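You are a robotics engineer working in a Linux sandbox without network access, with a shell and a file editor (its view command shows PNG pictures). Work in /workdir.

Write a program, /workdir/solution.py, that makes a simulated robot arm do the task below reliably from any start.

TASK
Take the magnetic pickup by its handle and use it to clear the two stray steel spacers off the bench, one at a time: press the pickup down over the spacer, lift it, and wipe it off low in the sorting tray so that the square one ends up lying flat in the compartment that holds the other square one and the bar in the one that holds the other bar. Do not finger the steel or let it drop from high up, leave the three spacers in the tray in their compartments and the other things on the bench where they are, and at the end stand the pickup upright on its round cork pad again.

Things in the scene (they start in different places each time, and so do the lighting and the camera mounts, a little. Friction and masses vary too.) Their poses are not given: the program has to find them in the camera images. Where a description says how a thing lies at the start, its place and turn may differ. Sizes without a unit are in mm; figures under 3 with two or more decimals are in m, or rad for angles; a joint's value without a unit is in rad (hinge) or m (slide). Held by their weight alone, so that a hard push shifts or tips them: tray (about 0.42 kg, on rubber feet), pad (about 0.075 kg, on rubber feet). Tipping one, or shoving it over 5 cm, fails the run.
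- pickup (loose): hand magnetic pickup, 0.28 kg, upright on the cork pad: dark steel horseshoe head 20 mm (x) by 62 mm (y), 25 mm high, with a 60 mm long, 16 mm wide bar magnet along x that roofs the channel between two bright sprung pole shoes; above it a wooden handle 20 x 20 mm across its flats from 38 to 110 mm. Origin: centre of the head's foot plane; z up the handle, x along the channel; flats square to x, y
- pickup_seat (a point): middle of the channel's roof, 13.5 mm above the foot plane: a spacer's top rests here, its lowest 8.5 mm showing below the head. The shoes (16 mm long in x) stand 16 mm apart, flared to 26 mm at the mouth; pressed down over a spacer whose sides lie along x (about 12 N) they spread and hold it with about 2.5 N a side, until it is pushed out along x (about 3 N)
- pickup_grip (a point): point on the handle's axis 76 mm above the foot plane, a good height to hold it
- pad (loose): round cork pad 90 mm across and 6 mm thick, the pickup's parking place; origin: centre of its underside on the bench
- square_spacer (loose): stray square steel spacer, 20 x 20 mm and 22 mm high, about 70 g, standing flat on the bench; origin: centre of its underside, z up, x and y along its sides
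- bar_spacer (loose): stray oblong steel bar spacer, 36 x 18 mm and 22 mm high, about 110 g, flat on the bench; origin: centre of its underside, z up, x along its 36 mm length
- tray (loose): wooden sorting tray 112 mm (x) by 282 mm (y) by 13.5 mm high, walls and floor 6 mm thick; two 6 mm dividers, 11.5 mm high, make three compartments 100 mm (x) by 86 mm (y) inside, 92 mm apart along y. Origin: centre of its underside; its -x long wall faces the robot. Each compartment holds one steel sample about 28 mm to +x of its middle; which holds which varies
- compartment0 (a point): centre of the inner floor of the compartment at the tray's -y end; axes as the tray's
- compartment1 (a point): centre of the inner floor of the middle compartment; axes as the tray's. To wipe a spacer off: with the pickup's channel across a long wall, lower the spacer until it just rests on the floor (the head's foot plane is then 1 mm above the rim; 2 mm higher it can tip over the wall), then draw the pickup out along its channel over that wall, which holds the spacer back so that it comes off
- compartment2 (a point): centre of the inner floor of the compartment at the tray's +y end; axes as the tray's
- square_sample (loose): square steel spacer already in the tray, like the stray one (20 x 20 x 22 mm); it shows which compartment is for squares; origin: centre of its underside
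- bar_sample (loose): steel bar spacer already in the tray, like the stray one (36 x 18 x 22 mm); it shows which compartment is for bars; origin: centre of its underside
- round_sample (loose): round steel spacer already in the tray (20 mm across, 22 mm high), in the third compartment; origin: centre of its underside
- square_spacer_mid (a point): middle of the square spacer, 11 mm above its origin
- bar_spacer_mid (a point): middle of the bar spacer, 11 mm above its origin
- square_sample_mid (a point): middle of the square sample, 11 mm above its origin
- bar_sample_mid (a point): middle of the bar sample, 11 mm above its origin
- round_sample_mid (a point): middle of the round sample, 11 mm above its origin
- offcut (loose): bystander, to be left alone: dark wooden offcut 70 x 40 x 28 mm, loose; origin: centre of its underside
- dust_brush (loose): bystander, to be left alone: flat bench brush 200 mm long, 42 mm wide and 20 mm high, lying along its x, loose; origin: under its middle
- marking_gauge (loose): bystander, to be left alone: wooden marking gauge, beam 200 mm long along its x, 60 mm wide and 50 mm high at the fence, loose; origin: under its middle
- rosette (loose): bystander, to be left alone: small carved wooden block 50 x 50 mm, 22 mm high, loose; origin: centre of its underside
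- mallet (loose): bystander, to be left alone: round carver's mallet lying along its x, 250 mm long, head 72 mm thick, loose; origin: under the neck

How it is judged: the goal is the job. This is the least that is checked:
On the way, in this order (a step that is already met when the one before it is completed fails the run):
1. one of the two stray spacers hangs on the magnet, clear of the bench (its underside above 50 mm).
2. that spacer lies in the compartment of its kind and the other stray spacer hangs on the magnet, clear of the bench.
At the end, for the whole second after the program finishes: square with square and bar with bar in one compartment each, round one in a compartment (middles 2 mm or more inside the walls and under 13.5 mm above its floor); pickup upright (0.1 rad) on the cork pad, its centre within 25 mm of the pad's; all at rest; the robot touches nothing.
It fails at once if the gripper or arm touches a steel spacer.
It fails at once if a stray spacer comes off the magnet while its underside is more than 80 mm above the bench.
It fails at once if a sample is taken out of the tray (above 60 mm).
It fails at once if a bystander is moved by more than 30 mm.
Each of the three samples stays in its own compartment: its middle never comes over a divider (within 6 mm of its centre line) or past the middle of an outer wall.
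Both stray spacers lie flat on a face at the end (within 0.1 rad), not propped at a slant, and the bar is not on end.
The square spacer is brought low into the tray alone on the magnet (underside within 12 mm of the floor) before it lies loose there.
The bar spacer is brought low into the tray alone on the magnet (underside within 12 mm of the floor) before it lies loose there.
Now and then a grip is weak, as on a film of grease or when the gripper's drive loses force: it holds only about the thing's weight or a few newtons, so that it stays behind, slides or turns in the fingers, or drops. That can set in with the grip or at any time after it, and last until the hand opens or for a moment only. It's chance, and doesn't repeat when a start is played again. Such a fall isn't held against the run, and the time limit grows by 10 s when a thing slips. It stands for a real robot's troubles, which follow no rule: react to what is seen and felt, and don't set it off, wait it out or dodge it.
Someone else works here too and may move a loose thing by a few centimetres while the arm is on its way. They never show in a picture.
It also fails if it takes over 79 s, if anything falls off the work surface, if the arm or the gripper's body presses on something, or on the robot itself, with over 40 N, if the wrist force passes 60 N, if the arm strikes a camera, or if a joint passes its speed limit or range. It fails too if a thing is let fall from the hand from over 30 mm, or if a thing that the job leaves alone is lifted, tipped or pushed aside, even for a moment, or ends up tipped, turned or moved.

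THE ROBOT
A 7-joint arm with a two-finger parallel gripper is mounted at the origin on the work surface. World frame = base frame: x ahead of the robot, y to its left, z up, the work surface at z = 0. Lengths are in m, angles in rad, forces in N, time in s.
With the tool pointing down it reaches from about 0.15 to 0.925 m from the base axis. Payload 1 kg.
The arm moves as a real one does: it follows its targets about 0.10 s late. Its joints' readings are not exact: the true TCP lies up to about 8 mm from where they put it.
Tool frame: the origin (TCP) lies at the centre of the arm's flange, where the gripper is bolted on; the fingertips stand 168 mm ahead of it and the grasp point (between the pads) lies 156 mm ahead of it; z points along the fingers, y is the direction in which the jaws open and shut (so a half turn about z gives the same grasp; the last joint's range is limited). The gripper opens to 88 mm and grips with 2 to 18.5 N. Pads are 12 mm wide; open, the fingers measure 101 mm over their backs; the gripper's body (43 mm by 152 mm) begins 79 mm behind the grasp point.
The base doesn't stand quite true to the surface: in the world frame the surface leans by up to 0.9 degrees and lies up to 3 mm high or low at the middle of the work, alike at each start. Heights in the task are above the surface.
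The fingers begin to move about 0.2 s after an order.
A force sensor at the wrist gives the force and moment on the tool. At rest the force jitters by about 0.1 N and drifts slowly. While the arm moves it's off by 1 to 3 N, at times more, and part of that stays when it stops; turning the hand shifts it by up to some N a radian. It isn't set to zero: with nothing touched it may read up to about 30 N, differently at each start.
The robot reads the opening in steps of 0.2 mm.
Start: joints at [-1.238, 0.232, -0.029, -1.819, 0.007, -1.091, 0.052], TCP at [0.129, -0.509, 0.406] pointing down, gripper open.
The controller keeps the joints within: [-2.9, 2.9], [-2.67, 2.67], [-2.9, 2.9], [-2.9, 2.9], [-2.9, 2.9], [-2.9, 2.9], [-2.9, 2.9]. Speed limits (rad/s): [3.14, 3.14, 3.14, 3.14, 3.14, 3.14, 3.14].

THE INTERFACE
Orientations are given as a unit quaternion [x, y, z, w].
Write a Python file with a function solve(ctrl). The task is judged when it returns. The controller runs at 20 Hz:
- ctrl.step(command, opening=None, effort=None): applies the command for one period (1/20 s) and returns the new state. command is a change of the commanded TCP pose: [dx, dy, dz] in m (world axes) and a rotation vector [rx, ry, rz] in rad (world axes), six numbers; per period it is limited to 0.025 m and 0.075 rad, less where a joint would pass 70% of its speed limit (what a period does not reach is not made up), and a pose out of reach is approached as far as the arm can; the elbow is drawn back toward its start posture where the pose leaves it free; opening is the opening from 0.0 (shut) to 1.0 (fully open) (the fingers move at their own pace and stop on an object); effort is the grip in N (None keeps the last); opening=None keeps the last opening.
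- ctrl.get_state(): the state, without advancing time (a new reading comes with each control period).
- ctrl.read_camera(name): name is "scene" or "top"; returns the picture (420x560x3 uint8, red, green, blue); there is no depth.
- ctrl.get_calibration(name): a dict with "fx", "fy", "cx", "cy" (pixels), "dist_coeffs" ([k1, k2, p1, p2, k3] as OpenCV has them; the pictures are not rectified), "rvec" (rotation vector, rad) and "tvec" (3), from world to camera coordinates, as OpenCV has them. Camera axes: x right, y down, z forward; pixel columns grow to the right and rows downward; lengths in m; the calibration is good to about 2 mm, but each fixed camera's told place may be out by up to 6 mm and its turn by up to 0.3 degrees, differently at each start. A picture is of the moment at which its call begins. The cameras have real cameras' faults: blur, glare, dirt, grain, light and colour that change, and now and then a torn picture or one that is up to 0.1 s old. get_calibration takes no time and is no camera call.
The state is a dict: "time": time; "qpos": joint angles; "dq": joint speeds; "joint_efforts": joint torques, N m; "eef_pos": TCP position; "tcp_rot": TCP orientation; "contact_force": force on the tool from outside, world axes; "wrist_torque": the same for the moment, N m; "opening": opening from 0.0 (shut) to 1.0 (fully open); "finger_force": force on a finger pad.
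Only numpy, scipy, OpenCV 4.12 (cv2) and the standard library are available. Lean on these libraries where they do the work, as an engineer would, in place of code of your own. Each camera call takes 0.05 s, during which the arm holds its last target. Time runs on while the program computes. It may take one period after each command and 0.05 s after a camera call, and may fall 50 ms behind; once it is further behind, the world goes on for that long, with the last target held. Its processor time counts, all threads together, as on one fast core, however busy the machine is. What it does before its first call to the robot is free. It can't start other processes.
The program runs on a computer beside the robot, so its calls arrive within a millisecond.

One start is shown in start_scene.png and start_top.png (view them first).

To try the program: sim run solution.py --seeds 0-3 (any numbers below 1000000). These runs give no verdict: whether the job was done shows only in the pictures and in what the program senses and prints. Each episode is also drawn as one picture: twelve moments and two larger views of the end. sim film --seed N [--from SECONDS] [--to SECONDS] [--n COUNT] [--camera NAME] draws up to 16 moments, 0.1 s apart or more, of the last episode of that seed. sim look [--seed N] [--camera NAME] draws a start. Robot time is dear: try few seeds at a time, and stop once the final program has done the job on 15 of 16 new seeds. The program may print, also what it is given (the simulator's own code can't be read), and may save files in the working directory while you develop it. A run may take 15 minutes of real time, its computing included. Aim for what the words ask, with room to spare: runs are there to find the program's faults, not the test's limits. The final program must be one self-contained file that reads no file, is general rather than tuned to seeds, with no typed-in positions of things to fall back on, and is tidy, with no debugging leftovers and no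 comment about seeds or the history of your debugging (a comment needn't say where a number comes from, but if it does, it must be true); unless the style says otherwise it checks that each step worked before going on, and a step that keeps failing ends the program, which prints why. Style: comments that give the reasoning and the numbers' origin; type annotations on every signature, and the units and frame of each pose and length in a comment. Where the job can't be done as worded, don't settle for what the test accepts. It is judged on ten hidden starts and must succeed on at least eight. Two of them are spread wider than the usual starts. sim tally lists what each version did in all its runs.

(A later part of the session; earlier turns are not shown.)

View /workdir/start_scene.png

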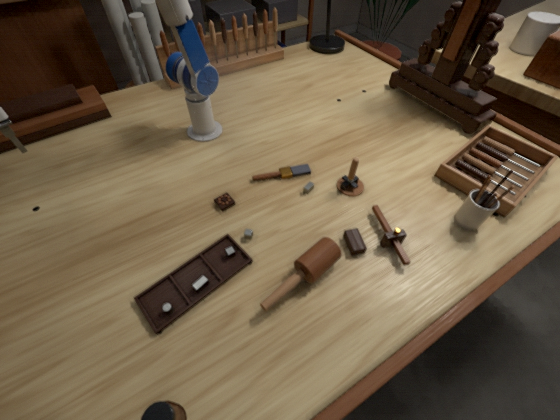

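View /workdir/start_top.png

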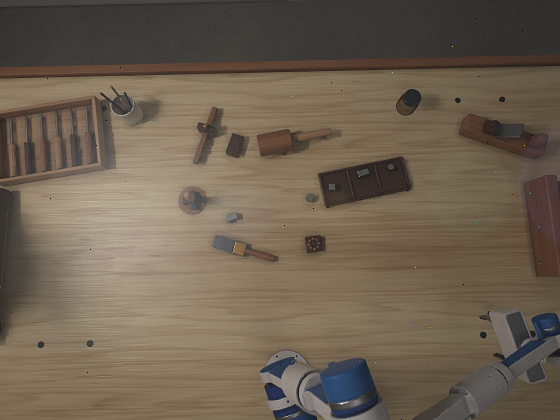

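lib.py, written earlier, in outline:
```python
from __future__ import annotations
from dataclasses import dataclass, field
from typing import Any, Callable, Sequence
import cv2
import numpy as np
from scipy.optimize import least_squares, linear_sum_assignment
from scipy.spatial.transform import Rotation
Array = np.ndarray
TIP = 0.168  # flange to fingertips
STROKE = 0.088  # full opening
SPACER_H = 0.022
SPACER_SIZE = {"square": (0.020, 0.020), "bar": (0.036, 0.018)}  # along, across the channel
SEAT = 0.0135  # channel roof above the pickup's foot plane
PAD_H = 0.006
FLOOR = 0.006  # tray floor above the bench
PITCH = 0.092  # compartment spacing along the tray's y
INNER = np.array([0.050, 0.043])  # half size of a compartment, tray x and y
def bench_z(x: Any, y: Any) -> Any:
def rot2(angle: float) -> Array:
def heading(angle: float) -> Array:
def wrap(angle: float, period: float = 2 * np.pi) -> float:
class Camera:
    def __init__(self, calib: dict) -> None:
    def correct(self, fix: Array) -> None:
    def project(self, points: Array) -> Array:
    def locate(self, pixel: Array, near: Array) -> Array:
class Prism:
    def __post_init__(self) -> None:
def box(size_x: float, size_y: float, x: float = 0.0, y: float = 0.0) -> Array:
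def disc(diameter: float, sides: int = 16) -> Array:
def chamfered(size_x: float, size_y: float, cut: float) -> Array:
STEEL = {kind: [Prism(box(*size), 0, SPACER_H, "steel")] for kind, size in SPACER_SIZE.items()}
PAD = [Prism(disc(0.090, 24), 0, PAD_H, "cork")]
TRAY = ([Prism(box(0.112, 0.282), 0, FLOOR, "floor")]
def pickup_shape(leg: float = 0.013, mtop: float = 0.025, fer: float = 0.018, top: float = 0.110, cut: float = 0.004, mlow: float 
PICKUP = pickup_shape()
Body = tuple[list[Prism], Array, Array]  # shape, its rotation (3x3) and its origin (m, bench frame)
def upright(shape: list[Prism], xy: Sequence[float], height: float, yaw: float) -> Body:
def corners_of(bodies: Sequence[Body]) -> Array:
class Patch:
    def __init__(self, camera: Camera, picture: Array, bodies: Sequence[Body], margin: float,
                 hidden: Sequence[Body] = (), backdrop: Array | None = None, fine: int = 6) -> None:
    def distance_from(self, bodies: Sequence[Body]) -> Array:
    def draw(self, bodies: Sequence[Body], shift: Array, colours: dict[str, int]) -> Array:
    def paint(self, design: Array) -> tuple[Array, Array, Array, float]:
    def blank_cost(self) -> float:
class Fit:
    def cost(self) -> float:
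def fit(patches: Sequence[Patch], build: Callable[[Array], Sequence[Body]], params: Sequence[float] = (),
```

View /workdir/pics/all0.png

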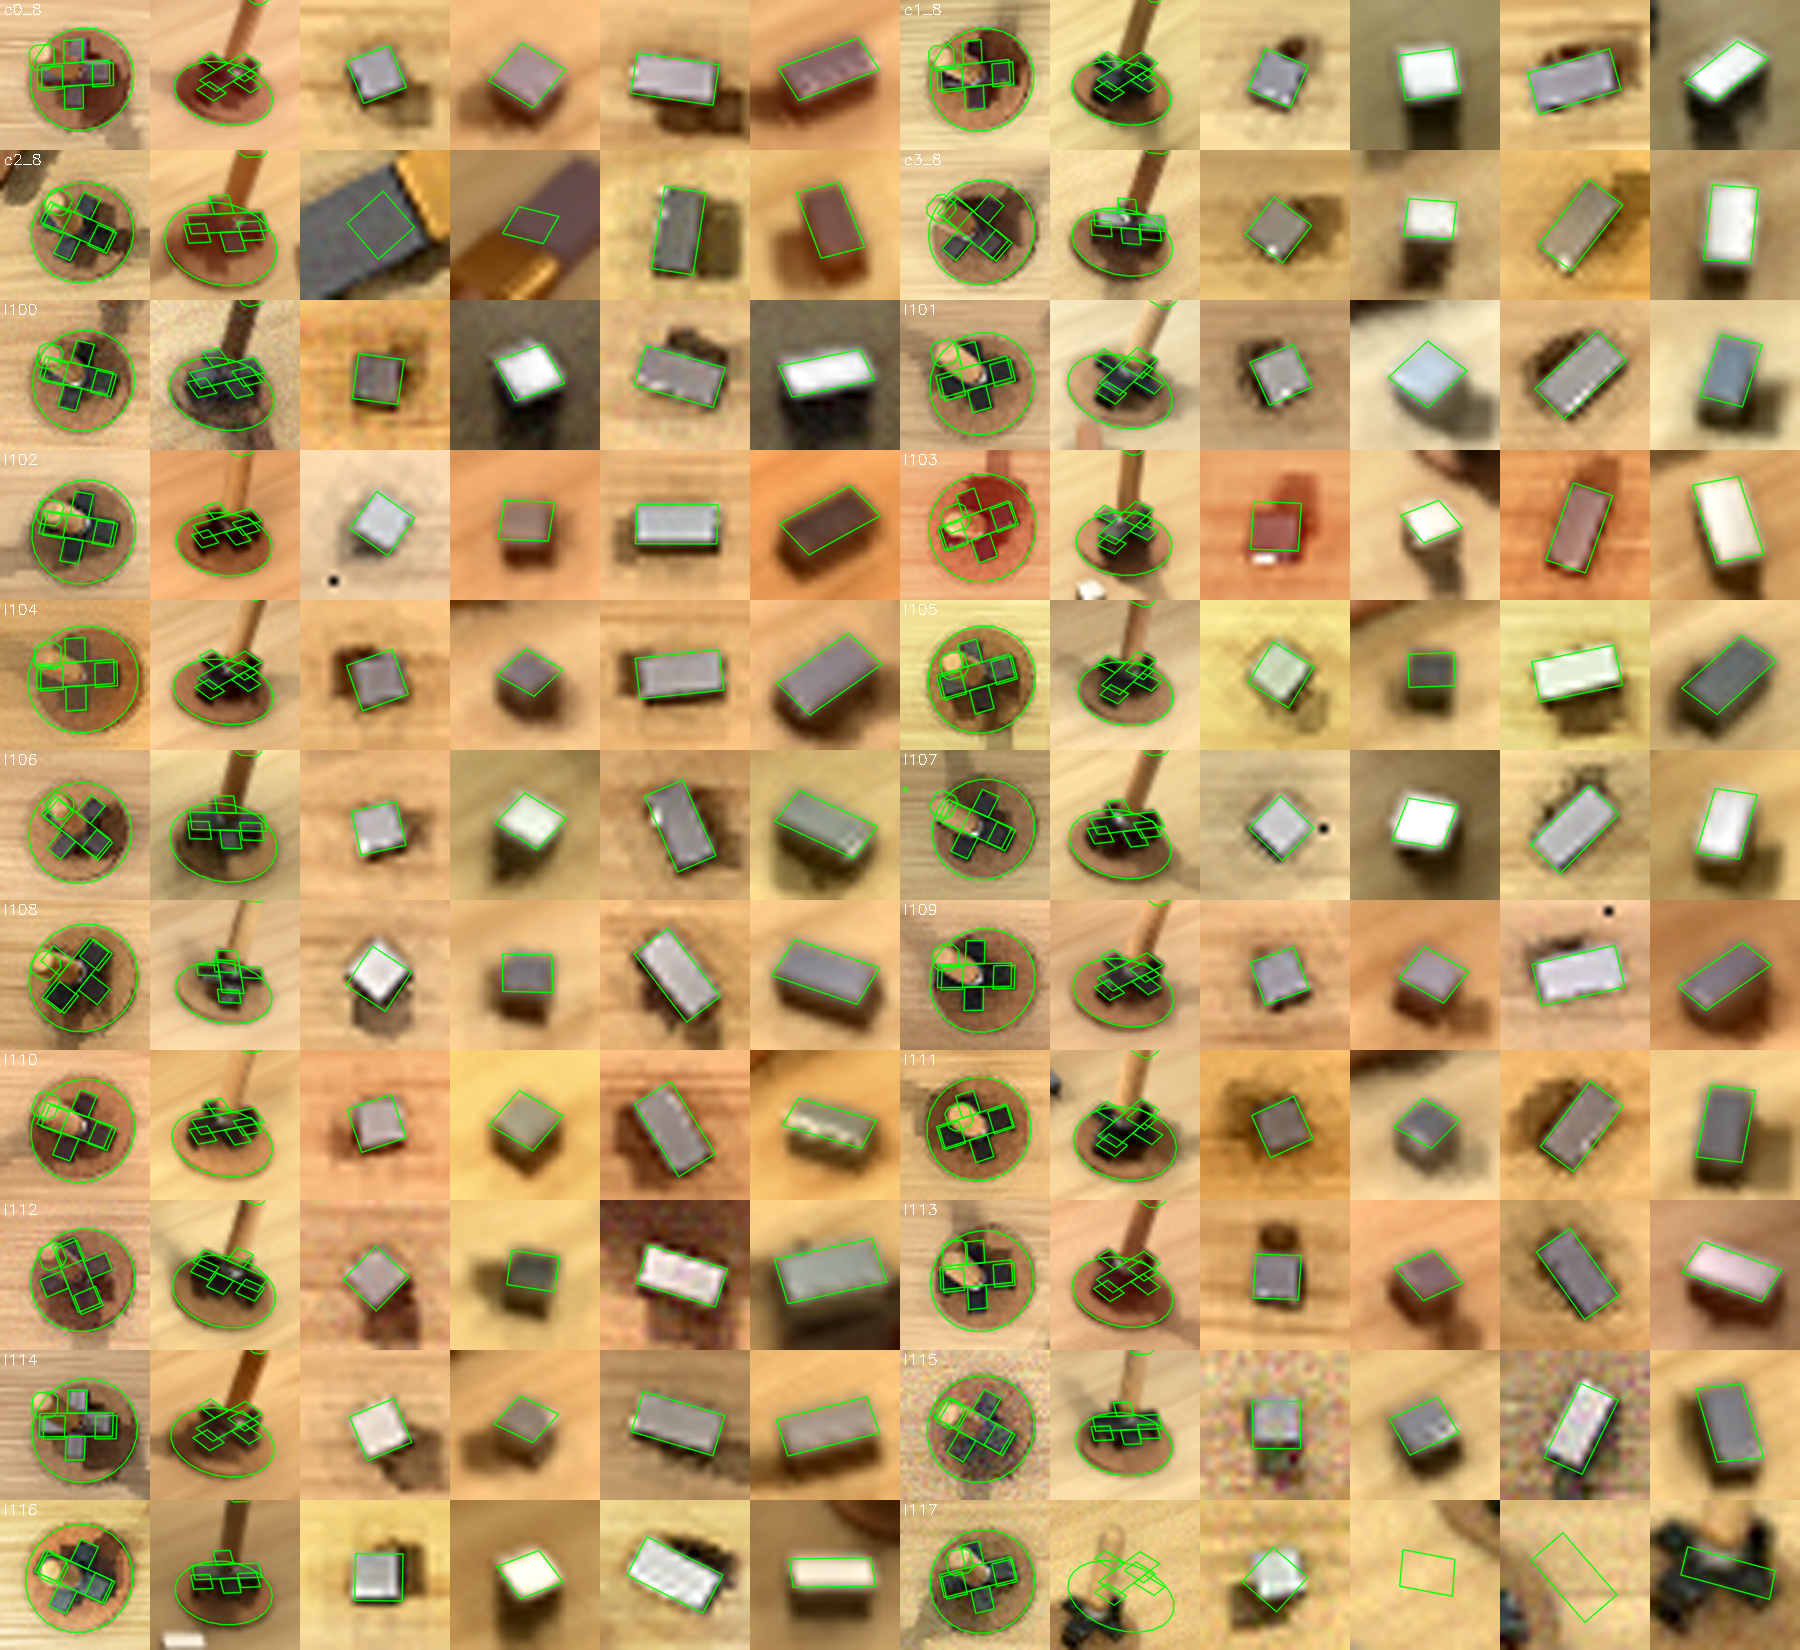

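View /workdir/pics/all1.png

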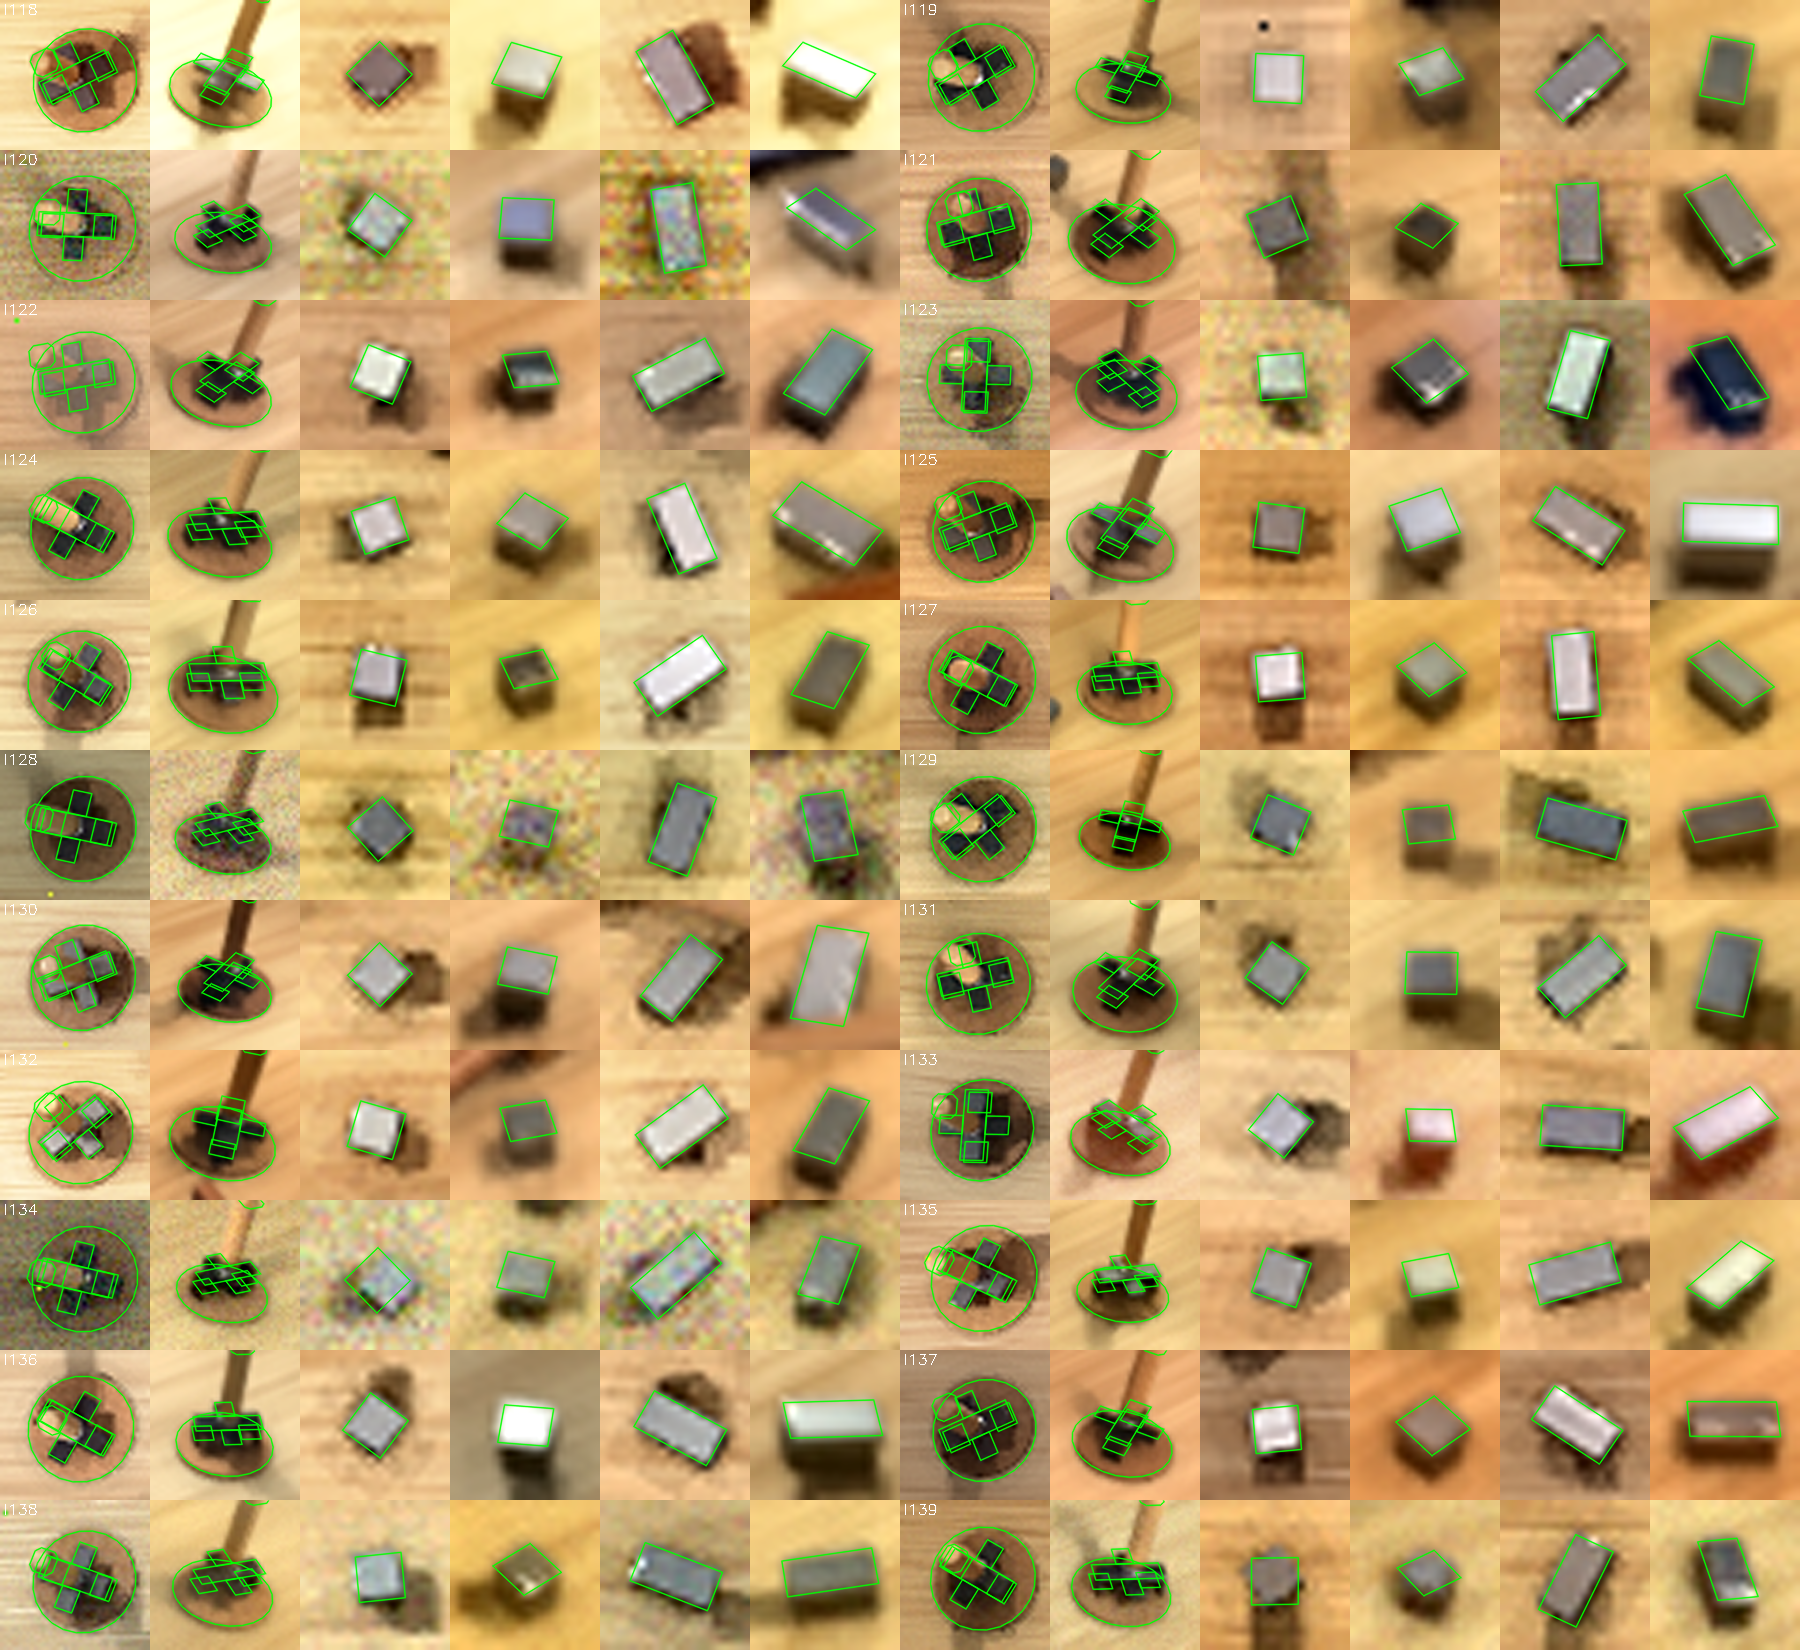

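```bash
cd /workdir; cat > t3.py <<'E'
import os;os.environ['OPENBLAS_NUM_THREADS']='1'
import pickle,glob
from lib import *
from multiprocessing import Pool
D=pickle.load(open('exp/W.pkl','rb'));fs=sorted(glob.glob('data/*.pkl'))
def ev(kw):
    sh=pickup_shape(**kw);c=[];m=[]
    for W,P in D[:20]:
        t=W.things['pickup'];b=lambda p:[upright(PAD,t.xy,0,0),upright(sh,t.xy,PAD_H,p[0])]
        pa=list(W.patches(P,[upright(PAD,t.xy,0,0),upright(PICKUP,t.xy,PAD_H,t.yaw)],4,fine=6).values())
        a=fit(pa,b,[t.yaw],[.06],rounds=4);e=fit(pa,b,[t.yaw+np.pi/2],[.06],rounds=4);c.append(a.costs);m.append(e.cost-a.cost)
    return kw,np.mean(c,0).round(1),np.round(np.mean(m)),np.round(np.min(m))
for r in Pool(4).map(ev,[{},{'leg':.009},{'leg':.018},{'leg':.023},{'mtop':.021},{'mtop':.023},{'mtop':.027},{'fer':.014},{'fer':.022},{'top':.106},{'top':.114},{'cut':.002},{'cut':.006},{'hw':.022},{'hw':.018},{'mlow':.010}]):print(r)
out=[]
for f,(W,P) in zip(fs,D):
    if f[5:9] in('l108','l112','l123','l133','l114','l132'):
        for n in P:
            x,y=np.round(W.things['pickup'].sights[n][0]).astype(int)-18;c=P[n][y:y+36,x:x+36];c=((c-c.min())/(c.max()-c.min()))**.6*255
            out.append(cv2.resize(c.astype(np.uint8),None,fx=12,fy=12,interpolation=cv2.INTER_CUBIC))
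cv2.imwrite('pics/all.png',np.vstack([np.hstack(out[i:i+4]) for i in range(0,12,4)])[...,::-1])
E
python3 t3.py
```

View /workdir/pics/all.png

```text
({}, array([2916.1, 2426.1]), np.float64(561.0), np.float64(254.0))
({'leg': 0.009}, array([2910.5, 2412. ]), np.float64(555.0), np.float64(244.0))
({'leg': 0.018}, array([2920.7, 2446.5]), np.float64(552.0), np.float64(237.0))
({'leg': 0.023}, array([2917.6, 2458.1]), np.float64(545.0), np.float64(228.0))
({'mtop': 0.021}, array([2907.2, 2377.3]), np.float64(641.0), np.float64(404.0))
({'mtop': 0.023}, array([2904.6, 2388.6]), np.float64(614.0), np.float64(350.0))
({'mtop': 0.027}, array([2937.6, 2473. ]), np.float64(510.0), np.float64(175.0))
({'fer': 0.014}, array([2937.4, 2427.1]), np.float64(566.0), np.float64(258.0))
({'fer': 0.022}, array([2893.8, 2402.8]), np.float64(564.0), np.float64(250.0))
({'top': 0.106}, array([2923.3, 2435.5]), np.float64(563.0), np.float64(320.0))
({'top': 0.114}, array([2910.5, 2393.2]), np.float64(566.0), np.float64(284.0))
({'cut': 0.002}, array([2967.6, 2519.5]), np.float64(556.0), np.float64(266.0))
({'cut': 0.006}, array([2878.4, 2353.3]), np.float64(561.0), np.float64(221.0))
({'hw': 0.022}, array([3008.7, 2578.1]), np.float64(560.0), np.float64(282.0))
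({'hw': 0.018}, array([2871.3, 2307.5]), np.float64(555.0), np.float64(221.0))
({'mlow': 0.01}, array([2901.1, 2421.3]), np.float64(507.0), np.float64(272.0))
```

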